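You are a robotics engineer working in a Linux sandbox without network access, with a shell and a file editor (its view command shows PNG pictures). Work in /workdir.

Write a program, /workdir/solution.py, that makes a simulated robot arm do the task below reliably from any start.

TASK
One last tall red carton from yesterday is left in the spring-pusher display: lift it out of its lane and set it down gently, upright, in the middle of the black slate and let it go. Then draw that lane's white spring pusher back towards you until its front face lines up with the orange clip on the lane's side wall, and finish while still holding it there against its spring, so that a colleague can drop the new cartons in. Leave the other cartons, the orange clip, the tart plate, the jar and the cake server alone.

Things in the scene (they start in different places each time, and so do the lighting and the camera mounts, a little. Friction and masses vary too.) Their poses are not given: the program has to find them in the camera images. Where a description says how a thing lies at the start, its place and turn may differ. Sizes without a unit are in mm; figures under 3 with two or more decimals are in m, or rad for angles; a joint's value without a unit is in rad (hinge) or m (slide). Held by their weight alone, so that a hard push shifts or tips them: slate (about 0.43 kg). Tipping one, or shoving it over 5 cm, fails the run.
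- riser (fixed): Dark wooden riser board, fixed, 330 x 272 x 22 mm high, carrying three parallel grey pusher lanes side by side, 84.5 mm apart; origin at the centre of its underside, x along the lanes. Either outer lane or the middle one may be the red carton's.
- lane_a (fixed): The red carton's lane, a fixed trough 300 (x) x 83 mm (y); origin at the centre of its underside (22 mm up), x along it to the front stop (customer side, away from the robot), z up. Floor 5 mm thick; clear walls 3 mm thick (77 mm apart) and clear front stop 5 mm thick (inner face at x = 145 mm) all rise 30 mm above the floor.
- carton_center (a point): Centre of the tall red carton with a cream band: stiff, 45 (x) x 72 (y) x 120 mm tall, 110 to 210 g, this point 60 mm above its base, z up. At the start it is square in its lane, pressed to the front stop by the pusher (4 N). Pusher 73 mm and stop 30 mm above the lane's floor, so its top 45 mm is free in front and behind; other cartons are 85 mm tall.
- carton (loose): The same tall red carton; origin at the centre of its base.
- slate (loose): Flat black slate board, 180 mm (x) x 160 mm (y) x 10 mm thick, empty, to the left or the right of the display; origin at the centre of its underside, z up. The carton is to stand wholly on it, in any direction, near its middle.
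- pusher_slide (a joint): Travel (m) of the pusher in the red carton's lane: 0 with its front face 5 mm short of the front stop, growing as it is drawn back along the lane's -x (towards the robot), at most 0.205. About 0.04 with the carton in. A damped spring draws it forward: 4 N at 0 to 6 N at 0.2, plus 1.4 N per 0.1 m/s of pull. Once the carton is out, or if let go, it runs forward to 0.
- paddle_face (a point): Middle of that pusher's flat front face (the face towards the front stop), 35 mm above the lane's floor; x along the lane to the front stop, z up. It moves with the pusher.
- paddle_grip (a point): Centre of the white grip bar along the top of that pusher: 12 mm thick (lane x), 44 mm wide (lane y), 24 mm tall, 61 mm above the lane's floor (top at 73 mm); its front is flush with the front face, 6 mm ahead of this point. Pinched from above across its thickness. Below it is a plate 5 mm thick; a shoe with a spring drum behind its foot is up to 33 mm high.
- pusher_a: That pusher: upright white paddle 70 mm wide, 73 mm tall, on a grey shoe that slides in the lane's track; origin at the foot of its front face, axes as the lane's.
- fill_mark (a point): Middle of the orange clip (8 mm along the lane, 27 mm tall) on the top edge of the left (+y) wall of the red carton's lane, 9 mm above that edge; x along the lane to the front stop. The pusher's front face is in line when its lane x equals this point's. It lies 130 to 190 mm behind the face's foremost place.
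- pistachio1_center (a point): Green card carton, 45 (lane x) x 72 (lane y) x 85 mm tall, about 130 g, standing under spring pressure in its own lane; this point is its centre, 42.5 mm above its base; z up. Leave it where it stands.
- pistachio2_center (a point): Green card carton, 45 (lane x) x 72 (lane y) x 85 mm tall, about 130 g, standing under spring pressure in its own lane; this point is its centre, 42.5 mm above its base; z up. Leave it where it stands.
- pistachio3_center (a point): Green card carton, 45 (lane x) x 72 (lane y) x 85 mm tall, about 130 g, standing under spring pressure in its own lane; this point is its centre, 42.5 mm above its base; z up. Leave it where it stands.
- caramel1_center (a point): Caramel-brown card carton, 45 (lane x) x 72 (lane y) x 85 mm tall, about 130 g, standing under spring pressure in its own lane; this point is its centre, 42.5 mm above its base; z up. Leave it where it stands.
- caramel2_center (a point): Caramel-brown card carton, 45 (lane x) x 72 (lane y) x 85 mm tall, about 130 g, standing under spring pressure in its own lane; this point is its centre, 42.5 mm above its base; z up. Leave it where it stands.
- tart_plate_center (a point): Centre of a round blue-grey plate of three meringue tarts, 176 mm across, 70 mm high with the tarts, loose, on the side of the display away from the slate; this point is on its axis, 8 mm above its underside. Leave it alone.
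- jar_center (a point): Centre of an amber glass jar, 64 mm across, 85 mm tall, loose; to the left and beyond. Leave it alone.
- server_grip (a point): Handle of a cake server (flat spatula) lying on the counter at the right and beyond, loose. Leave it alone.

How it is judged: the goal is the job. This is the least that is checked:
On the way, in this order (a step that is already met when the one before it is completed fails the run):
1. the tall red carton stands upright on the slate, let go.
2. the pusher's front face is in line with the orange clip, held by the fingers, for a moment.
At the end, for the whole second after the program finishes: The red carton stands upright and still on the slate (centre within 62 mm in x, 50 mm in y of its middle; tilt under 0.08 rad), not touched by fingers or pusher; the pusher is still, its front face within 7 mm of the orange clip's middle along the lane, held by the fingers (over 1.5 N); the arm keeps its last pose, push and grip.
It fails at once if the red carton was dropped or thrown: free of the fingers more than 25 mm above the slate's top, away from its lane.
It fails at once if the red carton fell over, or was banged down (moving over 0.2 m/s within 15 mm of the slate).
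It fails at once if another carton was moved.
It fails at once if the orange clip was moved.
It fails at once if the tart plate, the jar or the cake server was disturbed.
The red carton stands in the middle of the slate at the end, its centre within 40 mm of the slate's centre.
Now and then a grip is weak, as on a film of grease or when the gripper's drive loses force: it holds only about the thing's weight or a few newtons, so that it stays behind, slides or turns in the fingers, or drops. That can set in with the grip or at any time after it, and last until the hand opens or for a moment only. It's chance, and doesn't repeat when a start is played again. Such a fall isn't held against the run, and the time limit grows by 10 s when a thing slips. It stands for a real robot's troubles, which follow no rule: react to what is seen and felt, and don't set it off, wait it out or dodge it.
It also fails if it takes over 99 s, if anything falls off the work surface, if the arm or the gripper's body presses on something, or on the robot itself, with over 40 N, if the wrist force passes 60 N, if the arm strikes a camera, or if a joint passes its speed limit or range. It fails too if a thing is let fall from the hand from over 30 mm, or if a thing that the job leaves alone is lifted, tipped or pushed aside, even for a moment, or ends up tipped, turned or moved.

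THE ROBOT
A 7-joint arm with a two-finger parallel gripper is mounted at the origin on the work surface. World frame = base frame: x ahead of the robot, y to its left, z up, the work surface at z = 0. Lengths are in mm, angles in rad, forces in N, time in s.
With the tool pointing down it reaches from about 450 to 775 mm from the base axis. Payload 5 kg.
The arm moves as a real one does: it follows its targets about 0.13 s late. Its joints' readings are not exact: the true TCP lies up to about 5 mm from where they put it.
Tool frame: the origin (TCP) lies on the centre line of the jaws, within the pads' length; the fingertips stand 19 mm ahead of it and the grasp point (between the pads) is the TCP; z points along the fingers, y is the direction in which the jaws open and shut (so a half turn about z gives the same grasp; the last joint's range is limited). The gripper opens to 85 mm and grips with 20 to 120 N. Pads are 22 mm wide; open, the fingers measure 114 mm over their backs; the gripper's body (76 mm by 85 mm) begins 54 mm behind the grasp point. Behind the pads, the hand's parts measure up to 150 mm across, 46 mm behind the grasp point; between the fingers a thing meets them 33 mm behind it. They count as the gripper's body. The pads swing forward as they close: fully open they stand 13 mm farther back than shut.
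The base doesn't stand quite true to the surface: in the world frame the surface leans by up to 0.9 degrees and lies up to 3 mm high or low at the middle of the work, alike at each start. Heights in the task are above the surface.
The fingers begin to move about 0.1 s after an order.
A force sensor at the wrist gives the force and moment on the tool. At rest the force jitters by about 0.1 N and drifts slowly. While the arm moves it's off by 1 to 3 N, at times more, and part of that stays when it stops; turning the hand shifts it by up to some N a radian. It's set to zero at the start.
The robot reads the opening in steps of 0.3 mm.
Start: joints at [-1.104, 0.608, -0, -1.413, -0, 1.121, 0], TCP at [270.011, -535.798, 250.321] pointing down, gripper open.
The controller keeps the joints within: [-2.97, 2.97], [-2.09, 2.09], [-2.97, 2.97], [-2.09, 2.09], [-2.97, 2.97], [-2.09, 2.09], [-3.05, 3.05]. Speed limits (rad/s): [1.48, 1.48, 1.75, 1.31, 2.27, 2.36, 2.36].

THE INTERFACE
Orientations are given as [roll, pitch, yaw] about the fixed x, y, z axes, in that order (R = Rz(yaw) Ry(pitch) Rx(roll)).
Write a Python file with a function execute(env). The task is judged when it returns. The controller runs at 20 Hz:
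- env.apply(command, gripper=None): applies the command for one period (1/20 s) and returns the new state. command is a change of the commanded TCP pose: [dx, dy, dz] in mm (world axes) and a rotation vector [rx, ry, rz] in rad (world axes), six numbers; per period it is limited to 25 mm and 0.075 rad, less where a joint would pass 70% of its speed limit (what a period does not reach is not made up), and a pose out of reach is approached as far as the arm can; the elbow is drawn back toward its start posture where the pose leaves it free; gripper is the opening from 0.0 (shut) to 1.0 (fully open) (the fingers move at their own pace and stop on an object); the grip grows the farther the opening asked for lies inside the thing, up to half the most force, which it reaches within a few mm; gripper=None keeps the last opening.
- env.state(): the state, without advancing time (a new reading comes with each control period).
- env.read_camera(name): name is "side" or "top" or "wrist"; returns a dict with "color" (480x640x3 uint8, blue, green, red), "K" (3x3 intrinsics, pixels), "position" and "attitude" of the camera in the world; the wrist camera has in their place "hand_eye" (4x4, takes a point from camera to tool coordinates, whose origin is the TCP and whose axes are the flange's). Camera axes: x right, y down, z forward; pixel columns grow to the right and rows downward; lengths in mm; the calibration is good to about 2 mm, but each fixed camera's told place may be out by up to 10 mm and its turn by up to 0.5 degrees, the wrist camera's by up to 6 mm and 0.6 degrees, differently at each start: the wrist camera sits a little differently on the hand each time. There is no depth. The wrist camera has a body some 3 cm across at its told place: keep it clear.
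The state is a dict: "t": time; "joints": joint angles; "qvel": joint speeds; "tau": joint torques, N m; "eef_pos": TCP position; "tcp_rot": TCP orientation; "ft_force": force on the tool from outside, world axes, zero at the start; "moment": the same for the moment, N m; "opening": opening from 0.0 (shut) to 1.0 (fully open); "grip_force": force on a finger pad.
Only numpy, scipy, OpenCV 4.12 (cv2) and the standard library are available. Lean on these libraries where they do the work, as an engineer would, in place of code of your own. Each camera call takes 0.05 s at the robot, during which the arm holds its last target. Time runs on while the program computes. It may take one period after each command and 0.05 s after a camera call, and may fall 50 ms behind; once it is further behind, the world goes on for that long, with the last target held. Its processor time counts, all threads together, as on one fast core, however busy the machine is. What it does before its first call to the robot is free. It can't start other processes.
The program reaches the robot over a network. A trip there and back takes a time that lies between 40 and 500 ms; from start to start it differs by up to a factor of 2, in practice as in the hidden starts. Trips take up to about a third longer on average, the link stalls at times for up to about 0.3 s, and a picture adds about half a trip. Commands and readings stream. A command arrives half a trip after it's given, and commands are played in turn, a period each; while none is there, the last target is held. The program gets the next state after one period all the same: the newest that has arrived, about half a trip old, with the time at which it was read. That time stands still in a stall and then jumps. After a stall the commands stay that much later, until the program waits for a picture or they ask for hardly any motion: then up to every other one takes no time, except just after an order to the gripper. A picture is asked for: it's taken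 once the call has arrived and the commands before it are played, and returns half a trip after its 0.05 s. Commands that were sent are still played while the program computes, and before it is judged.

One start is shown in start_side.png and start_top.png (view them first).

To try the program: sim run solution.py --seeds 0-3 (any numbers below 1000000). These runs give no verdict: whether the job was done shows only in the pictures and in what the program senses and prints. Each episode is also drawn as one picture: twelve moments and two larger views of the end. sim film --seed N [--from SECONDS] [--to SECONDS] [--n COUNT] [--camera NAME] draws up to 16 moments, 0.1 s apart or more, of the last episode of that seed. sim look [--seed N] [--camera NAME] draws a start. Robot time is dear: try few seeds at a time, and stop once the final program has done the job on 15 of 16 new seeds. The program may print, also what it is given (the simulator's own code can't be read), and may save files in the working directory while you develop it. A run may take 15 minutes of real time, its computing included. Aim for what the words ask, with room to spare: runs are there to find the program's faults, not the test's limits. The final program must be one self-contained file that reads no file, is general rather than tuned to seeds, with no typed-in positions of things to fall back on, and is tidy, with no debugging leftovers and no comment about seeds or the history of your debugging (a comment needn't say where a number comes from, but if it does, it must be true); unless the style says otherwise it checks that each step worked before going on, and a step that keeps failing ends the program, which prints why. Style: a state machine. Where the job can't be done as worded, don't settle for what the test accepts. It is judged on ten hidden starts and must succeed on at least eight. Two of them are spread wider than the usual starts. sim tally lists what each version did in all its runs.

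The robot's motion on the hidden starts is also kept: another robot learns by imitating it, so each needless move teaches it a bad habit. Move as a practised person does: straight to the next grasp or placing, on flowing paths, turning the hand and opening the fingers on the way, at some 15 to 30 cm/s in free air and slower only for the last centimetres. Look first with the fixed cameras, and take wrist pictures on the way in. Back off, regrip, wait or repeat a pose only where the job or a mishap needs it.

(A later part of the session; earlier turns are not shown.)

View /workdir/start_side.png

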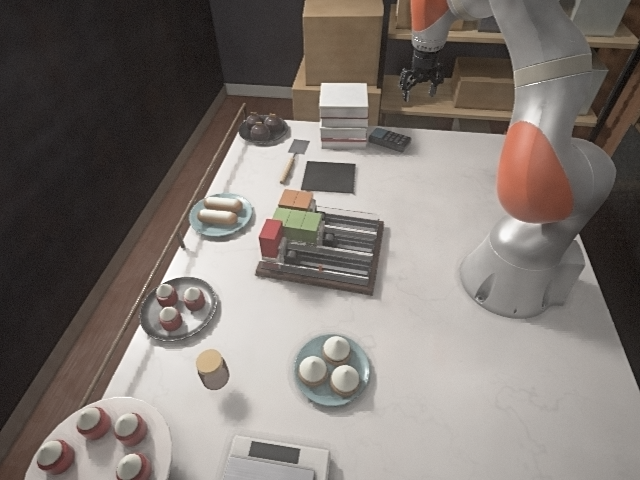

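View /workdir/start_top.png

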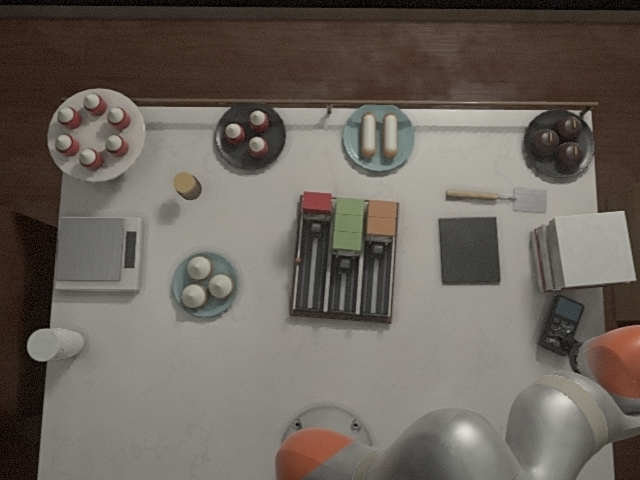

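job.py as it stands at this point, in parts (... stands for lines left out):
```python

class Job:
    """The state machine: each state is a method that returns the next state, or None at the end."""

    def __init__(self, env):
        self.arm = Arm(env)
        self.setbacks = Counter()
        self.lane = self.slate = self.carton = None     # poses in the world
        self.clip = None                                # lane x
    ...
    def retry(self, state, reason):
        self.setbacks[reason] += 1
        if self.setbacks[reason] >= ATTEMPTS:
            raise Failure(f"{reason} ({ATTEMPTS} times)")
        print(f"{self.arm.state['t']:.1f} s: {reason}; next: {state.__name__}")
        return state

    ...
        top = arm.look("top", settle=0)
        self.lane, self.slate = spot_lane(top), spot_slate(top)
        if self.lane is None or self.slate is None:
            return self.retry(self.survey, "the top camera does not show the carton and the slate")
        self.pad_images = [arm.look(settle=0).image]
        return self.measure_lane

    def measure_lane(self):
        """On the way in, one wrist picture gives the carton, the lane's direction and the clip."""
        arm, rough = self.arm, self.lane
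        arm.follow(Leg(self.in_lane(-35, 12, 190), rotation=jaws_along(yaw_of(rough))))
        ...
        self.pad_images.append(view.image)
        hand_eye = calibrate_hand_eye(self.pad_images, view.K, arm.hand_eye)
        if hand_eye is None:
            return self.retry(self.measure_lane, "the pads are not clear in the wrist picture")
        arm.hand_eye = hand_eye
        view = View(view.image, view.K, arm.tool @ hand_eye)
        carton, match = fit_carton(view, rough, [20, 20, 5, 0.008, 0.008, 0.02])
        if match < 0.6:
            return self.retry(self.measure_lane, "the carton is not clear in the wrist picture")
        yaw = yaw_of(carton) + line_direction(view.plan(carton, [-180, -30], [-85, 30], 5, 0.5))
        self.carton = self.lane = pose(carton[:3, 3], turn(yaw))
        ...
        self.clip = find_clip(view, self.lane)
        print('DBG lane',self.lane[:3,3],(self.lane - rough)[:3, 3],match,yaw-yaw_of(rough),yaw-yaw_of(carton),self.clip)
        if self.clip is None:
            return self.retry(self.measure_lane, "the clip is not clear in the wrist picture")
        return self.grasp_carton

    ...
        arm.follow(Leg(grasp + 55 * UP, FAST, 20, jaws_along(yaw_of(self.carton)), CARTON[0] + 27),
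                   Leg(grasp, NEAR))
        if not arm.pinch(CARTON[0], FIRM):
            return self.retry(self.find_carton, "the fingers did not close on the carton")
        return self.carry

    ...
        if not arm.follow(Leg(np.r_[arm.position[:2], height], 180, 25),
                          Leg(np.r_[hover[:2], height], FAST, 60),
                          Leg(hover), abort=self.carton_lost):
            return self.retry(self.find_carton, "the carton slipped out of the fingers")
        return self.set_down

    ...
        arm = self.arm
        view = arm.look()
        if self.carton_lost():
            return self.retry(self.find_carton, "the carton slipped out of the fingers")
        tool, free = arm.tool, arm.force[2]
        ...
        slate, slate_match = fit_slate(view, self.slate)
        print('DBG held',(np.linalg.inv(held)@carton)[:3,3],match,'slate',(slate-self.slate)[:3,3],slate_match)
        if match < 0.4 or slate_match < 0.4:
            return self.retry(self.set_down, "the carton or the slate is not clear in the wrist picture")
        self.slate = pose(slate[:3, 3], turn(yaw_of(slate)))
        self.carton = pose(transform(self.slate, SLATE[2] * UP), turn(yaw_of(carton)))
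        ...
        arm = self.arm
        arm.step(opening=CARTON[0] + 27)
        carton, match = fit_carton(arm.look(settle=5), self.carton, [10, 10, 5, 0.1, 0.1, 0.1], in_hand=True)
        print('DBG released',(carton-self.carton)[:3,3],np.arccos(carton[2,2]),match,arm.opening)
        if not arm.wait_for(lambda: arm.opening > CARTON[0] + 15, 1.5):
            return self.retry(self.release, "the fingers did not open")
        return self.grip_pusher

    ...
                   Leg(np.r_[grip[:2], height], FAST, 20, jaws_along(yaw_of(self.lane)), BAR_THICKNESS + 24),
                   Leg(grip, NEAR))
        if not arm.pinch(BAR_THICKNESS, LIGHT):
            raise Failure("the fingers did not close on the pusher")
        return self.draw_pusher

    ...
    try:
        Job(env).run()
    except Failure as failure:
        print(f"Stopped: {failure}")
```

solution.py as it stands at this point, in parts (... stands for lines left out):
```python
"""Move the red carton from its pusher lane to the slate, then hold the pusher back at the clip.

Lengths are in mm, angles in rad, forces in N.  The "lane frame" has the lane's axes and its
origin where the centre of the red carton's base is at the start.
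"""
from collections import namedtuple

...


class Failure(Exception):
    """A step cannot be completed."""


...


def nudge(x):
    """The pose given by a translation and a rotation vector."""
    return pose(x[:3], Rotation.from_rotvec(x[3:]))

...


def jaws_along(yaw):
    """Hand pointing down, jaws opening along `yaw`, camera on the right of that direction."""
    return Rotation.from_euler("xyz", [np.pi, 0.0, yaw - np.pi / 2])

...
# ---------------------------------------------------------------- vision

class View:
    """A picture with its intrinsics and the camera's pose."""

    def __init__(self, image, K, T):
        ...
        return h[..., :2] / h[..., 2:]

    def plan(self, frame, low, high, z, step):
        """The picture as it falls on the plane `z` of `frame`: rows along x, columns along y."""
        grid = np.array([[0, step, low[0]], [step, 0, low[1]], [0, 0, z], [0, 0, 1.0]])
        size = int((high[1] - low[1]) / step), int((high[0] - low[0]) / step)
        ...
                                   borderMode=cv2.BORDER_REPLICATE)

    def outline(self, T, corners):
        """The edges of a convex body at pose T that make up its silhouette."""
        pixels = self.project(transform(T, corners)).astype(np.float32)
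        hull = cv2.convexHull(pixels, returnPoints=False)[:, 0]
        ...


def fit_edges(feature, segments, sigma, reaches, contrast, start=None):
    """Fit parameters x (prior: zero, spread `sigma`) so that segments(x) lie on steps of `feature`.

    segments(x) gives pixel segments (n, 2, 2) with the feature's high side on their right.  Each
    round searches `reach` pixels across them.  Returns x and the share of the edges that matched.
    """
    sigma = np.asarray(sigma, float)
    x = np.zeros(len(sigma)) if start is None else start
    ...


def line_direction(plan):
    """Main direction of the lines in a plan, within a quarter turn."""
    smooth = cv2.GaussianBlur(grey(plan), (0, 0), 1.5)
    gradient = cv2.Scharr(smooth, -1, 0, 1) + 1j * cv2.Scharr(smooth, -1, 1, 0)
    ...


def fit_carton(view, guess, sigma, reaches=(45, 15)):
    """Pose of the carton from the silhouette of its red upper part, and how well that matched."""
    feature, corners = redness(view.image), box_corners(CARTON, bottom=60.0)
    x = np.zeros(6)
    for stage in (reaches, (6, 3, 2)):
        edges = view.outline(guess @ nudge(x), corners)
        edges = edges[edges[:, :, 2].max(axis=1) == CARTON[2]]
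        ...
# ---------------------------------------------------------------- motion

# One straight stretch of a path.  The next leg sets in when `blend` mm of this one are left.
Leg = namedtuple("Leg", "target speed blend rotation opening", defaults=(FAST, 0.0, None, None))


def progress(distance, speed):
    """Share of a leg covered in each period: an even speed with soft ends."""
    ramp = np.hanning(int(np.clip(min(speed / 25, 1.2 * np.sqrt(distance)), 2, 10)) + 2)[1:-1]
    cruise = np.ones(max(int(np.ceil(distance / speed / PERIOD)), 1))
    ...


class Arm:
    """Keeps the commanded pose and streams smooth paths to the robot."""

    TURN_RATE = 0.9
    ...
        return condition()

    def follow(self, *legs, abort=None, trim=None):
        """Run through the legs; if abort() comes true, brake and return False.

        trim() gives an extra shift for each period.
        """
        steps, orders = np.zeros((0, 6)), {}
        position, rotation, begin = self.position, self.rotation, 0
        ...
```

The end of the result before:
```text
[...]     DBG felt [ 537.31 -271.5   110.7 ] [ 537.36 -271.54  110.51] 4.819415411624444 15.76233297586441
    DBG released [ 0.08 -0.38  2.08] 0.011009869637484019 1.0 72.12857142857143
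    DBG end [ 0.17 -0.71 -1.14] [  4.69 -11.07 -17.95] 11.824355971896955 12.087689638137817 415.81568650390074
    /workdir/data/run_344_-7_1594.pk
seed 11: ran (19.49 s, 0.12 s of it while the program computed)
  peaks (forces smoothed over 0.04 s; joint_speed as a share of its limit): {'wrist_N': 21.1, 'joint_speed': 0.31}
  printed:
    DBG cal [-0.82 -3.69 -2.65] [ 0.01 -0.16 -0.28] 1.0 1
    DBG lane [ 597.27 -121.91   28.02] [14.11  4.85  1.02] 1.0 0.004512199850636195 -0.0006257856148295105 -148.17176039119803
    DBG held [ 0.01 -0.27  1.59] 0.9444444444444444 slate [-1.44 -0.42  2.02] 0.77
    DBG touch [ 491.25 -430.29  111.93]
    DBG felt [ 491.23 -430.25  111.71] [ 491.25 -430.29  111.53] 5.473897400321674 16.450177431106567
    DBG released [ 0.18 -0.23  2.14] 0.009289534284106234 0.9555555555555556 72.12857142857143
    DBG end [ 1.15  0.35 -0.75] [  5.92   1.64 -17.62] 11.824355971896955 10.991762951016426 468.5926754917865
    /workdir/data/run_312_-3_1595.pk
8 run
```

```bash
cd /workdir; cat > dev.py <<'E'
"""Move the red carton from its pusher lane to the slate, then hold the pusher back at the clip.

Lengths are in mm, angles in rad, forces in N.  A carton's frame has its origin at the centre of
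its base.  The "lane frame" is the red carton's frame at the start: x points to the front stop.
"""
from collections import Counter, namedtuple
from itertools import product

import cv2
import numpy as np
from scipy.ndimage import gaussian_filter1d, map_coordinates
from scipy.optimize import least_squares
from scipy.spatial.transform import Rotation

UP = np.array([0.0, 0.0, 1.0])

# The robot
PERIOD = 0.05
FULL_OPENING = 85.0
SHOULDER_HEIGHT, UPPER_ARM, FOREARM, HAND = 360.0, 420.0, 400.0, 280.3
LEAST_REACH = 418.0                         # shoulder to wrist, elbow just short of its limit
WORK_LOW, WORK_HIGH = np.array([250.0, -620.0]), np.array([900.0, 620.0])

# The things
CARTON = np.array([45.0, 72.0, 120.0])
BAND, ABOVE_BAND = 34.0, 48.0               # heights of the cream band and of the plain red over it
SLATE = np.array([180.0, 160.0, 10.0])
LANE_FLOOR = 27.0                           # above the counter
BAR = np.array([11.5, 0.0, 61.0])           # grip bar of the pusher at rest, lane frame
BAR_THICKNESS = 12.0
FACE_AT_REST = BAR[0] + BAR_THICKNESS / 2
CLIP_Y, CLIP_Z = 40.0, 37.0                 # centre of the clip's bulk, lane frame
CLIP_TRAVEL = (130.0, 190.0)

# The motion
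FAST, BRISK, NEAR = 260.0, 180.0, 110.0     # mm/s
TURN_RATE = 0.7                             # rad/s
GRASP_HEIGHT = 99.0                         # TCP above the carton's base
CARRY_HEIGHT = 222.0                        # TCP above the lane's floor
HOVER = 45.0                                # carton above the slate for the picture
FIRM, LIGHT = 6.0, 0.45                     # how far inside a thing the opening is ordered
SPRING_SIDE = 1.0                           # grasps err towards the spring, which yields
TOUCH_BIAS = 2.5                            # the carton meets the slate this much sooner than seen
ATTEMPTS = 4


class Failure(Exception):
    """A step cannot be completed."""


# ---------------------------------------------------------------- geometry

def pose(position, rotation=None):
    T = np.eye(4)
    T[:3, 3] = position
    if rotation is not None:
        T[:3, :3] = rotation.as_matrix()
    return T


def nudge(x):
    """The pose given by a translation and a rotation vector."""
    return pose(x[:3], Rotation.from_rotvec(x[3:]))


def transform(T, points):
    return np.asarray(points, float) @ T[:3, :3].T + T[:3, 3]


def rotation_of(T):
    return Rotation.from_matrix(T[:3, :3])


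def yaw_of(T):
    return np.arctan2(T[1, 0], T[0, 0])


def tilt_of(T):
    return np.arccos(np.clip(T[2, 2], -1, 1))


def turn(yaw):
    return Rotation.from_euler("z", yaw)


def jaws_along(yaw):
    """Hand pointing down, jaws opening along `yaw`, camera on the right of that direction."""
    return Rotation.from_euler("xyz", [np.pi, 0.0, yaw - np.pi / 2])


def box_corners(size, bottom=0.0):
    return np.array(list(product((-size[0] / 2, size[0] / 2), (-size[1] / 2, size[1] / 2),
                                 (bottom, size[2]))))


def shoulder_to_wrist(tool):
    return transform(tool, -HAND * UP) - SHOULDER_HEIGHT * UP


def wrist_joints(tool):
    """Joints 5 to 7 at this tool pose with the elbow up; NaN if it is out of reach."""
    wrist = shoulder_to_wrist(tool)
    reach = np.linalg.norm(wrist)
    if not LEAST_REACH <= reach <= UPPER_ARM + FOREARM - 25:
        return np.full(3, np.nan)
    pitch = (np.arccos(wrist[2] / reach)
             + np.arccos((reach ** 2 + FOREARM ** 2 - UPPER_ARM ** 2) / (2 * reach * FOREARM)))
    forearm = Rotation.from_euler("ZY", [np.arctan2(wrist[1], wrist[0]), pitch])
    return (forearm.inv() * rotation_of(tool) * turn(np.pi)).as_euler("ZYZ")


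def within_reach(start, end):
    """Whether the straight move between two tool poses keeps clear of limits and singularities."""
    spin = (rotation_of(end) * rotation_of(start).inv()).as_rotvec()
    joints = np.unwrap([wrist_joints(pose((1 - s) * start[:3, 3] + s * end[:3, 3],
                                          Rotation.from_rotvec(s * spin) * rotation_of(start)))
                        for s in np.linspace(0, 1, 6)], axis=0)
    return bool(np.all((joints > [-2.7, 0.4, -2.85]) & (joints < [2.7, 1.95, 2.85])))


TOP_GRIP = pose(GRASP_HEIGHT * UP, jaws_along(0))       # the tool in the carton's frame


# ---------------------------------------------------------------- vision

class View:
    """A picture with its intrinsics and the camera's pose."""

    def __init__(self, image, K, T):
        self.image, self.K, self.T = image, np.asarray(K), T
        self.P = self.K @ np.linalg.inv(T)[:3]

    def project(self, points):
        h = points @ self.P[:, :3].T + self.P[:, 3]
        return h[..., :2] / h[..., 2:]

    def point_at(self, pixel, z):
        ray = self.T[:3, :3] @ np.linalg.solve(self.K, [*pixel, 1.0])
        return self.T[:3, 3] + ray * (z - self.T[2, 3]) / ray[2]

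    def plan(self, frame, low, high, z, step):
        """The picture as it falls on the plane `z` of `frame`: rows along x, columns along y."""
        grid = np.array([[0, step, low[0]], [step, 0, low[1]], [0, 0, z], [0, 0, 1.0]])
        size = int((high[1] - low[1]) / step), int((high[0] - low[0]) / step)
        return cv2.warpPerspective(self.image, self.P @ frame @ grid, size,
                                   flags=cv2.INTER_LINEAR | cv2.WARP_INVERSE_MAP,
                                   borderMode=cv2.BORDER_REPLICATE)

    def outline(self, T, corners):
        """The edges of a convex body at pose T that make up its silhouette."""
        pixels = self.project(transform(T, corners)).astype(np.float32)
        hull = cv2.convexHull(pixels, returnPoints=False)[:, 0]
        return np.stack([corners[hull], corners[np.roll(hull, -1)]], axis=1)


def grey(image):
    return cv2.cvtColor(image, cv2.COLOR_BGR2GRAY).astype(np.float32)


def darkness(image):
    return -60 * np.log(cv2.GaussianBlur(grey(image), (0, 0), 0.7) + 60)


def redness(image):
    b, g, r = cv2.split(image.astype(np.float32))
    return r - 2 * g + b


def red_mask(image, thinnest):
    b, g, r = cv2.split(cv2.GaussianBlur(image, (3, 3), 0).astype(np.float32) + 4)
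    mask = (r > 1.7 * g) & (r > 1.5 * b) & (g - b < 0.18 * (r - b)) & (r > 40)
    return cv2.morphologyEx(mask.astype(np.uint8), cv2.MORPH_OPEN, np.ones((thinnest, thinnest)))


def line_direction(plan):
    """Main direction of the lines in a plan, within a quarter turn."""
    smooth = cv2.GaussianBlur(grey(plan), (0, 0), 1.5)
    gradient = cv2.Scharr(smooth, -1, 0, 1) + 1j * cv2.Scharr(smooth, -1, 1, 0)
    return float(np.angle(np.sum(gradient ** 4 / (abs(gradient) ** 2 + 1))) / 4)


def fit_edges(feature, segments, sigma, reaches, contrast, start=None):
    """Fit parameters x (prior: zero, spread `sigma`) so that segments(x) lie on steps of `feature`.

    segments(x) gives pixel segments (n, 2, 2) with the feature's high side on their right.  Each
    round searches `reach` pixels across them.  Returns x and the share of the edges that matched.
    """
    sigma = np.asarray(sigma, float)
    x = np.zeros(len(sigma)) if start is None else start
    for reach in reaches:
        ends = segments(x)
        span = ends[:, 1] - ends[:, 0]
        length = np.linalg.norm(span, axis=1)
        counts = np.clip(length / 5, 2, 25).astype(int)
        edge = np.repeat(np.arange(len(ends)), counts)
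        share = np.concatenate([(np.arange(c) + 0.5) / c for c in counts])
        points = ends[edge, 0] + share[:, None] * span[edge]
        along = (span / length[:, None])[edge]
        across = along[:, ::-1] * [-1, 1]

        offsets = np.arange(-reach - 1, reach + 1.1, 0.5)
        probe = (points[:, None, None] + offsets[:, None, None] * across[:, None, None]
                 + np.array([-1.5, 0, 1.5])[:, None] * along[:, None, None])
        profile = map_coordinates(feature, [probe[..., 1], probe[..., 0]], order=1, mode="nearest")
        slope = 2 * gaussian_filter1d(profile.mean(axis=2), 2, axis=1, order=1, mode="nearest")
        peak = slope[:, 1:-1].argmax(axis=1) + 1
        a, b, c = (slope[np.arange(len(peak)), peak + i] for i in (-1, 0, 1))
        found = (b > contrast) & (b >= a) & (b >= c)
        offset = offsets[peak] + 0.25 * (a - c) / np.minimum(a - 2 * b + c, -1e-6)
        hits, edge = (points + offset[:, None] * across)[found], edge[found]

        def misses(x):
            first, last = segments(x)[edge].transpose(1, 0, 2)
            d, w = last - first, hits - first
            return (d[:, 0] * w[:, 1] - d[:, 1] * w[:, 0]) / np.linalg.norm(d, axis=1)

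        weight = np.ones(len(edge))
        for _ in range(3):
            x = least_squares(lambda x: np.r_[weight * misses(x), x / sigma], x, x_scale=sigma,
                              method="lm", max_nfev=30, xtol=1e-3, ftol=1e-3).x
            weight = 1 / np.hypot(1, misses(x) / max(reach / 5, 0.5))
    return x, np.sum(abs(misses(x)) < 1.2) / len(points)


def calibrate_hand_eye(images, K, told):
    """Correct the wrist camera's told place by the outline of the fully open pads, or None.

    The pads stay dark in the brightest of several pictures, whatever lies behind them.
    """
    pad = np.array([[(9.4, 49, 4.4), (9.4, 44, 4.4)],
                    [(8, 42.5, 6), (-7, 42.5, 6)],
                    [(-11, 42.5, 1), (-11, 42.5, -16)]])
    pads = np.concatenate([pad[:, ::-1], pad * [1, -1, 1]])
    fits = []
    for image in (images[0], np.max(images, axis=0), images[-1]):
        fits.append(fit_edges(darkness(image), lambda x: View(None, K, told @ nudge(x)).project(pads),
                              [4, 4, 4, 0.005, 0.005, 0.005], (30, 12, 4, 2), 1.0))
        if fits[-1][1] > 0.9:
            break
    x, match = max(fits, key=lambda fit: fit[1])
    print('DBG cal', x[:3], match, len(fits))
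    return told @ nudge(x) if match > 0.6 else None


def spot_carton(view, z):
    """Rough (x, y) of the largest red patch on the plane `z` in a fixed camera's view, or None."""
    mask = red_mask(view.plan(np.eye(4), WORK_LOW, WORK_HIGH, z, 2), 9)
    count, _, stats, centres = cv2.connectedComponentsWithStats(mask)
    areas = 4 * stats[1:, cv2.CC_STAT_AREA]
    if count < 2 or areas.max() < 0.5 * CARTON[0] * CARTON[1]:
        return None
    return WORK_LOW + 2 * centres[1 + areas.argmax()][::-1]


def spot_lane(view):
    """Rough lane frame from the top camera, or None."""
    centre = spot_carton(view, LANE_FLOOR + 0.8 * CARTON[2])
    if centre is None:
        return None
    lanes = view.plan(np.eye(4), centre - [280, 130], centre + [30, 130], LANE_FLOOR + 30, 2)
    return pose([*centre, LANE_FLOOR], turn(line_direction(lanes)))


def spot_slate(view):
    """Rough slate pose from the top camera, or None: the dark patch closest to its rectangle."""
    plan = cv2.GaussianBlur(grey(view.plan(np.eye(4), WORK_LOW, WORK_HIGH, SLATE[2], 2)), (5, 5), 0)
    best, least = None, 0.25
    for level in range(30, 170, 10):
        mask = cv2.morphologyEx((plan < level).astype(np.uint8), cv2.MORPH_OPEN, np.ones((9, 9)))
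        for contour in cv2.findContours(mask, cv2.RETR_LIST, cv2.CHAIN_APPROX_SIMPLE)[0]:
            corners = WORK_LOW + 2 * cv2.boxPoints(cv2.minAreaRect(contour))[:, ::-1]
            short, long = sorted(np.diff(corners[:3], axis=0), key=np.linalg.norm)
            sides = np.linalg.norm([long, short], axis=1)
            error = (abs(sides / SLATE[:2] - 1).sum()
                     + 1 - 4 * cv2.contourArea(contour) / max(sides.prod(), 1))
            if error < least:
                least = error
                best = pose([*corners.mean(axis=0), 0], turn(np.arctan2(long[1], long[0])))
    return best


def fit_carton(view, guess, sigma, in_hand=False):
    """Pose of the carton from the silhouette of its red upper part, and how well that matched.

    The hand hides the half away from the camera, and the carton may have slid or turned in it.
    """
    feature, corners = redness(view.image), box_corners(CARTON, bottom=ABOVE_BAND)
    starts = [(0, 0, 0)]
    if in_hand:
        corners[:, 1] = np.minimum(corners[:, 1], 0)
        starts += [(0, -20, 0), (25, -5, 0.25), (-25, -5, -0.25), (50, 0, 0.5), (-50, 0, -0.5)]
    fits = []
    for start in starts:
        x = np.array([0.0, *start, 0.0, 0.0])
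        for reaches in ((45, 15), (6, 4, 3, 2)):
            edges = view.outline(guess @ nudge(x), corners)
            edges = edges[(edges[..., 2] == CARTON[2]).any(axis=1) & (edges[..., 1] != 0).any(axis=1)]
            x, match = fit_edges(feature, lambda x: view.project(transform(guess @ nudge(x), edges)),
                                 sigma, reaches, 3.0, x)
        if abs(x[3]) > np.pi / 4:           # its side was taken for its top
            match = 0.0
        fits.append((guess @ nudge(x), match))
        if match > 0.85:
            break
    return max(fits, key=lambda fit: fit[1])


def fit_slate(view, guess):
    """Pose of the slate from its silhouette, and how well that matched."""
    edges = view.outline(guess, box_corners(SLATE))
    x, match = fit_edges(darkness(view.image),
                         lambda x: view.project(transform(guess @ nudge(x), edges)),
                         [10, 10, 5, 0.008, 0.008, 0.03], (30, 10, 4, 2), 1.5)
    return guess @ nudge(x), match


def find_clip(view, lane):
    """Lane x of the orange clip, or None: what stands out in colour along the left wall."""
    low = np.array([FACE_AT_REST - CLIP_TRAVEL[1] - 20, CLIP_Y - 15])
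    high = np.array([FACE_AT_REST - CLIP_TRAVEL[0] + 20, CLIP_Y + 15])
    b, g, r = cv2.split(view.plan(lane, low, high, CLIP_Z, 0.5).astype(np.float32))
    orange = cv2.GaussianBlur(np.maximum(r - g, 0) / (r + g + b + 90), (0, 0), 1.5)
    orange -= np.median(orange, axis=0)
    if orange.max() < 0.05:
        return None
    _, labels = cv2.connectedComponents((orange > 0.4 * orange.max()).astype(np.uint8))
    rows = np.nonzero(labels == labels.flat[orange.argmax()])[0]
    print('DBG clip', orange.max(), len(rows), np.ptp(rows))
    if len(rows) < 150 or not 12 <= np.ptp(rows) <= 48:
        return None
    return low[0] + 0.5 * rows.mean()


def red_hull(view):
    """Convex hull of the largest red patch in a wrist picture, across the band, or None."""
    mask = red_mask(view.image, 5)
    count, labels = cv2.connectedComponents(cv2.dilate(mask, np.ones((45, 45))))
    areas = np.bincount(labels[mask > 0], minlength=count)
    if areas.max() < 2500:
        return None
    patch = mask * (labels == areas.argmax())
    return cv2.convexHull(cv2.findNonZero(patch))[:, 0].astype(float)


def fit_fallen_carton(sightings):
    """Pose of the carton, however it lies, from (view, red hull) pairs; None if nothing fits."""
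    angles = np.linspace(0, 2 * np.pi, 24, endpoint=False)
    directions = np.array([np.cos(angles), np.sin(angles)])
    centring = pose(-CARTON[2] / 2 * UP)
    corners = transform(centring, box_corners(CARTON))

    def misses(x, guess):
        points = transform(guess @ nudge(x), corners)
        extents = [(view.project(points) @ directions).max(axis=0) - (hull @ directions).max(axis=0)
                   for view, hull in sightings]
        return np.concatenate(extents)

    centre = sightings[-1][0].point_at(sightings[-1][1].mean(axis=0), 60)
    fits = []
    for lying, yaw in product(([0, 0], [np.pi / 2, 0], [0, np.pi / 2]), np.arange(4) * np.pi / 4):
        guess = pose(centre, Rotation.from_euler("xyz", [*lying, yaw]))
        fit = least_squares(misses, np.zeros(6), args=(guess,), x_scale=[50, 50, 50, 1, 1, 1],
                            loss="soft_l1", max_nfev=25)
        fits.append((np.mean(abs(fit.fun)), guess @ nudge(fit.x)))
    miss, box = min(fits, key=lambda fit: fit[0])
    print('DBG fallen', miss, box[:3, 3], box[:3, 2])
    if miss > 2.0:
        return None

    def red_at_band(carton):
        total = 0.0
        for (view, _), side in product(sightings, ([1, 0], [-1, 0], [0, 1], [0, -1])):
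            point = transform(carton, [*(CARTON[:2] / 2 * side), BAND])
            facing = carton[:3, :2] @ side @ (view.T[:3, 3] - point)
            column, row = view.project(point)
            total += max(facing, 0) * map_coordinates(redness(view.image), [[row], [column]], order=1)[0]
        return total

    return min((box @ nudge([0, 0, 0, flip, 0, 0]) @ centring for flip in (0, np.pi)), key=red_at_band)


# ---------------------------------------------------------------- motion

# One straight stretch of a path.  The next leg sets in when `blend` mm of this one are left.
Leg = namedtuple("Leg", "target speed blend rotation opening", defaults=(FAST, 0.0, None, None))


def progress(distance, speed):
    """Share of a leg covered in each period: an even speed with soft ends."""
    ramp = np.hanning(int(np.clip(min(speed / 25, 1.2 * np.sqrt(distance)), 2, 10)) + 2)[1:-1]
    cruise = np.ones(max(int(np.ceil(distance / speed / PERIOD)), 1))
    shares = np.convolve(cruise, ramp)
    return shares / shares.sum()


class Arm:
    """Keeps the commanded pose and streams smooth paths to the robot."""

    def __init__(self, env):
        self.env = env
        self.state = env.state()
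        self.position, self.rotation = self.tool[:3, 3], rotation_of(self.tool)
        self.hand_eye = None                # the told one is used until this is set

    @property
    def opening(self):
        return self.state["opening"] * FULL_OPENING

    @property
    def force(self):
        return np.asarray(self.state["ft_force"])

    @property
    def tool(self):
        return pose(self.state["eef_pos"], Rotation.from_euler("xyz", self.state["tcp_rot"]))

    def step(self, shift=(0, 0, 0), spin=(0, 0, 0), opening=None):
        gripper = None if opening is None else opening / FULL_OPENING
        self.state = self.env.apply(np.r_[shift, spin].astype(float), gripper)
        self.position = self.position + shift
        self.rotation = Rotation.from_rotvec(spin) * self.rotation

    def hold(self, periods):
        for _ in range(periods):
            self.step()

    def wait_for(self, condition, seconds):
        for _ in range(round(seconds / PERIOD)):
            if condition():
                return True
            self.step()
        return condition()

    def arrived(self, tolerance=0.15):
        return np.linalg.norm(self.state["eef_pos"] - self.position) < tolerance

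    def catch_up(self):
        """Come to rest; if the controller cut a move short, carry on from where the arm is."""
        if not self.wait_for(lambda: self.arrived(0.5), 1.5):
            self.position, self.rotation = self.tool[:3, 3], rotation_of(self.tool)

    def holds(self, width):
        return abs(self.opening - width) < 2 and self.state["grip_force"] > 1.5

    def pinch(self, width, squeeze):
        """Close on a thing; tell whether the fingers stopped on something of that width."""
        self.step(opening=width - squeeze)
        return self.wait_for(lambda: self.holds(width), 2)

    def follow(self, *legs, abort=None, trim=None):
        """Run through the legs; if abort() comes true, brake and return False.

        trim() gives an extra shift for each period.
        """
        steps, orders = np.zeros((0, 6)), {}
        position, rotation, begin = self.position, self.rotation, 0
        for leg in legs:
            aim = rotation if leg.rotation is None else leg.rotation
            change = np.r_[leg.target - position, (aim * rotation.inv()).as_rotvec()]
            distance = max(np.linalg.norm(change[:3]),
                           np.linalg.norm(change[3:]) * leg.speed / TURN_RATE)
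            shares = progress(distance, leg.speed)
            steps = np.pad(steps, ((0, max(begin + len(shares) - len(steps), 0)), (0, 0)))
            steps[begin:begin + len(shares)] += shares[:, None] * change
            if leg.opening is not None:
                orders[begin] = leg.opening
            begin += 1 + int(np.argmax(distance * (1 - np.cumsum(shares)) <= leg.blend + 1e-6))
            position, rotation = leg.target, aim
        for i, change in enumerate(steps):
            self.step(change[:3] + (trim() if trim else 0), change[3:], orders.get(i))
            if abort and abort():
                for share in (0.7, 0.4, 0.15):
                    self.step(share * change[:3], share * change[3:])
                return False
        return True

    def shoot(self, name, settle=0):
        self.hold(settle)
        shot = self.env.read_camera(name)
        self.state = self.env.state()
        return shot

    def fixed_view(self, name):
        shot = self.shoot(name)
        attitude = Rotation.from_euler("xyz", shot["attitude"])
        return View(shot["color"], shot["K"], pose(shot["position"], attitude))

    def wrist_view(self, settle=3):
        shot = self.shoot("wrist", settle)
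        return View(shot["color"], shot["K"], self.tool @ self.hand_eye)


# ---------------------------------------------------------------- the job

class Job:
    """The state machine: each state is a method that returns the next state, or None at the end.

    survey > measure_lane > grasp_carton > carry > set_down > release > grip_pusher > draw_pusher
    After a mishap: look_again, find_carton, stand_carton_up, regrip_pusher.
    """

    def __init__(self, env):
        self.arm = Arm(env)
        self.setbacks = Counter()
        self.pad_images = []
        self.lane = self.slate = self.carton = None     # poses in the world
        self.clip = None                                # lane x
        self.lost_at = None                             # (x, y) where the carton left the fingers
        self.bar_width = BAR_THICKNESS                  # as the pads meet it

    def run(self):
        state = self.survey
        while state:
            state = state()

    def retry(self, state, reason):
        self.setbacks[reason] += 1
        if self.setbacks[reason] >= ATTEMPTS:
            raise Failure(f"{reason} ({ATTEMPTS} times)")
        print(f"{self.arm.state['t']:.1f} s: {reason}; next: {state.__name__}")
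        return state

    # ---- the carton

    def survey(self):
        top = self.arm.fixed_view("top")
        self.lane, self.slate = spot_lane(top), spot_slate(top)
        if self.lane is None or self.slate is None:
            return self.retry(self.survey, "the top camera does not show the carton and the slate")
        self.pad_images.append(self.arm.shoot("wrist")["color"])
        return self.measure_lane

    def measure_lane(self):
        """On the way in, one wrist picture gives the carton, the lane's direction and the clip."""
        arm, rough = self.arm, self.lane
        station = [-35 - 20 * self.setbacks.total(), 12, 190]
        arm.follow(Leg(transform(rough, station), rotation=jaws_along(yaw_of(rough))))
        shot = arm.shoot("wrist", settle=3)
        self.pad_images.append(shot["color"])
        arm.hand_eye = calibrate_hand_eye(self.pad_images, shot["K"], np.asarray(shot["hand_eye"]))
        if arm.hand_eye is None:
            return self.retry(self.measure_lane, "the pads are not clear in the wrist picture")
        view = View(shot["color"], shot["K"], arm.tool @ arm.hand_eye)
        carton, match = fit_carton(view, rough, [20, 20, 5, 0.008, 0.008, 0.02])
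        if match < 0.6:
            return self.retry(self.measure_lane, "the carton is not clear in the wrist picture")
        yaw = yaw_of(carton) + line_direction(view.plan(carton, [-180, -30], [-85, 30], 5, 0.5))
        self.carton = self.lane = pose(carton[:3, 3], turn(yaw))
        self.slate[:2, 3] += (self.lane - rough)[:2, 3]     # the top camera errs alike for both
        self.clip = find_clip(view, self.lane)
        print('DBG lane', self.lane[:3, 3], (self.lane - rough)[:3, 3], match, yaw, self.clip)
        if self.clip is None:
            return self.retry(self.measure_lane, "the clip is not clear in the wrist picture")
        return self.grasp_carton

    def grasp_carton(self):
        arm = self.arm
        grasp = self.carton @ pose([-SPRING_SIDE, 0, 0]) @ TOP_GRIP
        arm.follow(Leg(transform(grasp, -55 * UP), FAST, 20, rotation_of(grasp), CARTON[0] + 27),
                   Leg(grasp[:3, 3], NEAR))
        if not arm.pinch(CARTON[0], FIRM):
            return self.retry(self.look_again, "the fingers did not close on the carton")
        return self.carry

    def carton_lost(self, width=CARTON[0]):
        """Whether the fingers have closed on nothing; notes where the carton was last felt."""
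        if self.arm.opening < width - 3:
            return True
        self.lost_at = self.arm.tool[:2, 3]
        return False

    def carry(self):
        arm = self.arm
        hover = transform(self.slate, (SLATE[2] + GRASP_HEIGHT + HOVER) * UP)
        over_slate = np.linalg.norm(arm.position[:2] - hover[:2]) < SLATE[1] / 2
        height = max(hover[2] if over_slate else self.lane[2, 3] + CARRY_HEIGHT, arm.position[2] + 30)
        if not arm.follow(Leg(np.r_[arm.position[:2], height], BRISK, 25),
                          Leg(np.r_[hover[:2], height], FAST, 60, jaws_along(yaw_of(self.carton))),
                          Leg(hover), abort=self.carton_lost):
            stayed = np.linalg.norm(self.lost_at - self.carton[:2, 3]) < 10
            return self.retry(self.look_again if stayed else self.find_carton, "the carton slipped out")
        return self.set_down

    def set_down(self):
        """See how the carton hangs over the slate and stand it on the middle."""
        arm = self.arm
        view = arm.wrist_view()
        if self.carton_lost():
            return self.retry(self.find_carton, "the carton slipped out")
        carton, match = fit_carton(view, arm.tool @ np.linalg.inv(TOP_GRIP),
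                                   [1, 30, 15, 0.3, 0.005, 0.005], in_hand=True)
        slate, slate_match = fit_slate(view, self.slate)
        print('DBG held', (TOP_GRIP @ np.linalg.inv(arm.tool) @ carton)[:3, 3], tilt_of(carton), match, 'slate', (slate - self.slate)[:3, 3], slate_match)
        if match < 0.5 or slate_match < 0.4:
            return self.retry(self.set_down, "the carton or the slate is not clear in the wrist picture")
        self.slate = pose(slate[:3, 3], turn(yaw_of(slate)))
        self.carton = pose(transform(self.slate, SLATE[2] * UP), turn(yaw_of(carton)))
        touch = pose(TOUCH_BIAS * UP) @ self.carton @ np.linalg.inv(carton) @ arm.tool
        if not self.lower(touch, CARTON[0]):
            return self.retry(self.find_carton, "the carton slipped out")
        return self.release

    def lower(self, touch, width):
        """Go down to the tool pose `touch`, and on until the slate is felt; False if the carton left.

        The arm is stiff, so the grip is eased: the pads then slide before the push grows hard.
        """
        arm, point, hanging = self.arm, touch[:3, 3], self.arm.force[2]

        def standing():
            return arm.force[2] - hanging > 3.0

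        arm.follow(Leg(point + min(16, arm.position[2] - point[2]) * UP, NEAR, 8, rotation_of(touch)),
                   Leg(point + 3 * UP, 70, 1, opening=width - LIGHT),
                   Leg(point - 0.5 * UP, 15))
        for _ in range(12):
            arm.wait_for(lambda: standing() or arm.arrived(), 1.5)
            if standing():
                print('DBG felt', arm.state['eef_pos'] - point, arm.force[2] - hanging, arm.state['grip_force'])
                return True
            if arm.state["grip_force"] < 0.5:
                return False
            arm.follow(Leg(arm.position - 1.2 * UP, 12))
        return False

    def release(self):
        """Open the fingers; the picture taken meanwhile shows whether the carton stands."""
        arm = self.arm
        arm.step(opening=CARTON[0] + 27)
        view = arm.wrist_view(settle=6)
        if not arm.wait_for(lambda: arm.opening > CARTON[0] + 15, 1.5):
            return self.retry(self.release, "the fingers did not open")
        carton, match = fit_carton(view, self.carton, [10, 10, 5, 0.1, 0.1, 0.1], in_hand=True)
        print('DBG released', (carton - self.carton)[:3, 3], tilt_of(carton), match)
        if match < 0.5 or not self.placed(carton):
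            return self.retry(self.find_carton, "the carton does not stand in the middle of the slate")
        return self.grip_pusher

    def placed(self, carton):
        offset = carton[:3, 3] - transform(self.slate, SLATE[2] * UP)
        return tilt_of(carton) < 0.1 and np.linalg.norm(offset[:2]) < 20 and abs(offset[2]) < 10

    # ---- the pusher

    def bar_grip(self, face):
        """Tool pose on the grip bar when the pusher's face is at lane x `face`, and its lean.

        The hand leans forward just enough to keep the wrist within reach at the clip.
        """
        def leaning(face, lean):
            bar = pose([face - BAR_THICKNESS / 2, BAR[1], BAR[2]], Rotation.from_euler("y", lean))
            return self.lane @ bar @ pose(5 * UP, jaws_along(0))

        for lean in np.arange(0, 0.25, 0.01):
            if np.linalg.norm(shoulder_to_wrist(leaning(self.clip, lean))) >= LEAST_REACH:
                return leaning(face, lean), lean
        raise Failure("the clip is too near the robot to be reached")

    def grip_pusher(self):
        arm = self.arm
        grip, lean = self.bar_grip(FACE_AT_REST - SPRING_SIDE)
        self.bar_width = BAR_THICKNESS + 16 * lean
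        above = transform(grip, -75 * UP)
        above[2] = max(above[2], self.carton[2, 3] + CARTON[2] + 45)
        arm.follow(Leg(np.r_[arm.position[:2], max(above[2], arm.position[2])], FAST, 20),
                   Leg(above, FAST, 20, rotation_of(grip), BAR_THICKNESS + 24),
                   Leg(grip[:3, 3], NEAR))
        if not arm.pinch(self.bar_width, LIGHT):
            return self.retry(self.regrip_pusher, "the fingers did not close on the pusher")
        return self.draw_pusher

    def draw_pusher(self):
        """Pull along the lane with a light grip, giving way to any load across it."""
        arm, along = self.arm, self.lane[:3, 0]
        goal = self.bar_grip(self.clip)[0][:3, 3]

        def give_way():
            return 0.06 * PERIOD * (arm.force - along * (arm.force @ along))

        def in_line():
            return abs((arm.tool[:3, 3] - goal) @ along) < 1.5

        arm.follow(Leg(arm.position + along * ((goal - arm.position) @ along), NEAR), trim=give_way)
        arm.wait_for(in_line, 1.5)
        for _ in range(4):
            arm.step(give_way())
        print('DBG end', arm.state['eef_pos'] - goal, arm.force, arm.opening, arm.state['grip_force'], np.hypot(*goal[:2]), self.bar_width)
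        if not arm.holds(self.bar_width):
            return self.retry(self.regrip_pusher, "the fingers lost their hold on the pusher")
        if not in_line():
            arm.catch_up()
            return self.retry(self.draw_pusher, "the pusher did not reach the clip")
        print("Done: the carton stands on the slate and the pusher is held at the clip.")
        return None

    def regrip_pusher(self):
        """Open and close again; if the bar is not between the fingers, fetch it from the front."""
        arm = self.arm
        opening = min(max(arm.opening + 10, BAR_THICKNESS + 24), FULL_OPENING)
        arm.step(opening=opening)
        arm.wait_for(lambda: arm.opening > opening - 2, 1.5)
        if arm.pinch(self.bar_width, LIGHT):
            return self.draw_pusher
        arm.step(opening=BAR_THICKNESS + 24)
        return self.grip_pusher

    # ---- getting a lost carton back

    def look_again(self):
        """The carton left the fingers where it was picked up: see whether it still stands there."""
        arm = self.arm
        station = transform(self.carton, [0, 12, 190])
        arm.step(opening=FULL_OPENING)
        arm.follow(Leg(np.r_[arm.position[:2], max(station[2], arm.position[2])], FAST, 20), Leg(station))
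        carton, match = fit_carton(arm.wrist_view(), self.carton, [15, 10, 15, 0.03, 0.06, 0.05])
        print('DBG again', (carton - self.carton)[:3, 3], tilt_of(carton), match)
        if match < 0.75 or tilt_of(carton) > 0.3:
            self.lost_at = self.carton[:2, 3]
            return self.find_carton
        self.carton = carton
        return self.grasp_carton

    def find_carton(self):
        """Look down from two places to learn where and how the carton came to rest."""
        arm, spot, sightings = self.arm, self.lost_at, []
        height, downward = self.lane[2, 3] + 290, jaws_along(yaw_of(self.lane))
        arm.step(opening=FULL_OPENING)
        arm.hold(4)
        arm.follow(Leg(transform(pose(arm.position, arm.rotation), -50 * UP)))
        for side in (1, -1, 1, -1, 1):
            arm.follow(Leg(np.r_[arm.position[:2], height], FAST, 60),
                       Leg(np.r_[spot + 45 * side * self.lane[:2, 0], height], rotation=downward))
            view = arm.wrist_view()
            hull = red_hull(view)
            if hull is None:
                spot = spot_carton(arm.fixed_view("side"), 40)
                if spot is None:
                    raise Failure("the carton is nowhere to be seen")
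                continue
            spot = view.point_at(hull.mean(axis=0), 60)[:2]
            if np.all((hull > 3) & (hull < [636, 305])):        # clear of the border and the fingers
                sightings.append((view, hull))
            if len(sightings) == 2:
                break
        self.lost_at = spot
        carton = fit_fallen_carton(sightings) if sightings else None
        if carton is None:
            return self.retry(self.find_carton, "the pictures do not show how the carton lies")
        self.carton = carton
        if self.placed(carton):
            return self.grip_pusher
        if tilt_of(carton) > 0.35:
            return self.stand_carton_up
        if not within_reach(arm.tool, carton @ TOP_GRIP) or carton[:3, 0] @ self.lane[:3, 0] < -0.5:
            self.carton = carton @ pose([0, 0, 0], turn(np.pi))
        return self.grasp_carton

    def plan_righting(self):
        """Tool poses (pick, place) that stand the fallen carton on the slate, and the width gripped.

        The hand leans towards the carton's top to pick it up, and the other way to set it down.
        """
        carton, start = self.carton, self.arm.tool
        across = int(abs(carton[2, 1]) < abs(carton[2, 0]))     # the more level of its x and y
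        upper = np.eye(3)[1 - across] * np.sign(carton[2, 1 - across])
        point = (CARTON[2] - 20) * UP + (CARTON[1 - across] / 2 - 17) * upper
        options = []
        for slant, side in product((0.85, 1.0, 1.15, 1.3), (1, -1)):
            fingers, jaws = -np.cos(slant) * UP - np.sin(slant) * upper, side * np.eye(3)[across]
            grip = pose(point, Rotation.from_matrix(np.c_[np.cross(jaws, fingers), jaws, fingers]))
            pick = carton @ grip
            if pick[2, 2] > -0.6 or not within_reach(start, pick):
                continue
            for yaw in np.arange(16) * np.pi / 8:
                place = self.slate @ pose(SLATE[2] * UP, turn(yaw)) @ grip
                turning = sum((rotation_of(pick) * rotation_of(T).inv()).magnitude() for T in (start, place))
                camera_below = place[2, 0] < 0
                options.append((turning + slant * (4 + 2 * camera_below), pick, place))
        for _, pick, place in sorted(options, key=lambda option: option[0]):
            lifted, hover = self.raised(pick), self.raised(place)
            if within_reach(lifted, hover) and within_reach(hover, place):
                return pick, place, CARTON[across]
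        raise Failure("the carton lies so that the arm cannot stand it up")

    def raised(self, tool):
        return pose([*tool[:2, 3], self.lane[2, 3] + CARRY_HEIGHT + 20], rotation_of(tool))

    def stand_carton_up(self):
        arm = self.arm
        pick, place, width = self.plan_righting()
        print('DBG righting', pick[:3, 2], place[:3, 2], width)
        arm.follow(Leg(self.raised(pick)[:3, 3], BRISK, rotation=rotation_of(pick)))
        arm.catch_up()
        free = arm.force
        if not arm.follow(Leg(transform(pick, -55 * UP), BRISK, 15, rotation_of(pick)), Leg(pick[:3, 3], 40),
                          abort=lambda: np.linalg.norm(arm.force - free) > 12):
            return self.retry(self.find_carton, "something is in the way of the fallen carton")
        if not arm.pinch(width, FIRM):
            return self.retry(self.find_carton, "the fingers did not close on the carton")
        if not arm.follow(Leg(self.raised(pick)[:3, 3], BRISK, 20),
                          Leg(self.raised(place)[:3, 3], BRISK, 20, rotation_of(place)),
                          Leg(place[:3, 3] + 25 * UP, BRISK), abort=lambda: self.carton_lost(width)):
            return self.retry(self.find_carton, "the carton slipped out")
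        arm.catch_up()
        if not self.lower(pose(4 * UP) @ place, width):
            return self.retry(self.find_carton, "the carton slipped out")
        self.lost_at = self.slate[:2, 3]
        return self.find_carton


def execute(env):
    try:
        Job(env).run()
    except Failure as failure:
        print(f"Stopped: {failure}")
E
cat > inj.py <<'E'

# dev only: fault injection
_carry=Job.carry
def _bad(self):
    arm=self.arm; Job.carry=_carry; st=arm.step; p0=arm.position.copy(); n=[0]
    tot=np.linalg.norm(self.slate[:2,3]-p0[:2])
    def step(shift=(0,0,0),spin=(0,0,0),opening=None):
        d=np.linalg.norm(arm.position[:2]-p0[:2])/tot; h=arm.position[2]-p0[2]
        if n[0] or eval(COND):
            n[0]+=1
            if n[0]==1: opening=OPEN
            if n[0]==LEN: opening=39
        st(shift,spin,opening)
    arm.step=step
    return self.carry()
Job.carry=_bad
E
mk(){ (cat dev.py; echo "COND='$1';OPEN=$2;LEN=$3"; cat inj.py wrap.py) > probe.py; }
mk 'h>8' 47 12; sim run probe.py --seeds 12;  mk 'd>0.8' 48 6; sim run probe.py --seeds 13-14
```

```text
seed 12: ran (23.37 s, 0.11 s of it while the program computed)
  peaks (forces smoothed over 0.04 s; joint_speed as a share of its limit): {'wrist_N': 22.65, 'joint_speed': 0.38}
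  printed:
    DBG cal [0.88 1.06 4.6 ] 1.0 1
    DBG clip 0.1532648 821 37
    DBG lane [569.57  61.79  27.82] [ 1.01 -4.52  0.82] 1.0 -0.097438948586941 -126.12241169305724
    7.6 s: the carton slipped out; next: look_again
    DBG again [-0.3   0.25 11.56] 0.008981161957177002 1.0
    DBG held [0.28 0.28 0.34] 0.006514153894558933 0.9885057471264368 slate [ 2.5  -3.34  0.32] 0.81
    DBG felt [-0.05  0.    0.04] 13.898096283603095 17.26641297340393
    DBG released [ 0.46 -0.41  2.7 ] 0.009925457326597444 1.0
    DBG end [ 0.16 -0.35 -0.83] [  4.62  -4.8  -15.81] 11.824355971896955 11.455003246665001 444.3908231678096 12.0
    Done: the carton stands on the slate and the pusher is held at the clip.
    /workdir/data/run_325_13_1576.pk
seed 12 drawn, picture: /workdir/pics/film_23_12.png
1 run
seed 13: ran (15.71 s, 0.22 s of it while the program computed)
  peaks (forces smoothed over 0.04 s; joint_speed as a share of its limit): {'wrist_N': 7.01, 'joint_speed': 0.37}
  printed:
    DBG cal [-2.23 -0.61  3.08] 1.0 1
    DBG clip 0.12291265 808 39
    DBG lane [652.6   69.87  28.  ] [-10.44  -0.7    1.  ] 1.0 0.16419336701078638 -145.08415841584159
    10.1 s: the carton slipped out; next: find_carton
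    DBG fallen 1.205767616041059 [ 624.36 -286.15   18.18] [0.99 0.14 0.02]
    Stopped: the carton lies so that the arm cannot stand it up
    /workdir/data/run_341_4_1592.pk
seed 14: ran (47.2 s, 0.73 s of it while the program computed)
  peaks (forces smoothed over 0.04 s; joint_speed as a share of its limit): {'wrist_N': 10.59, 'joint_speed': 0.69}
  printed:
    DBG cal [-0.93 -2.45  0.66] 0.9767441860465116 1
    DBG clip 0.14822133 901 38
    DBG lane [577.14 116.01  27.49] [ 6.36 -4.94  0.49] 1.0 0.01806093280720197 -133.27857935627082
    9.4 s: the carton slipped out; next: find_carton
    DBG fallen 0.8710511848492377 [501.8  466.7   53.17] [-0.05  0.97  0.23]
    DBG righting [-0.01 -0.19 -0.98] [ 0.05  0.91 -0.41] 45.0
    DBG felt [-0.03  0.01  0.43] 3.061786803099576 33.196152448654175
    DBG fallen 2.3959652044936526 [502.83 379.23  63.88] [-0.03 -0.12  0.99]
    32.7 s: the pictures do not show how the carton lies; next: find_carton
    DBG fallen 2.399673579772479 [502.07 379.19  64.14] [-0.02 -0.12  0.99]
    37.0 s: the pictures do not show how the carton lies; next: find_carton
    DBG fallen 2.496987819143388 [501.69 378.91  63.48] [ 0.02  0.11 -0.99]
    41.4 s: the pictures do not show how the carton lies; next: find_carton
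    DBG fallen 2.244636233215353 [501.34 379.09  63.14] [-0.01 -0.11  0.99]
    Stopped: the pictures do not show how the carton lies (4 times)
    /workdir/data/run_338_9_1582.pk
seed 13 drawn, picture: /workdir/pics/film_25_13.png
seed 14 drawn, picture: /workdir/pics/film_25_14.png
2 run
```

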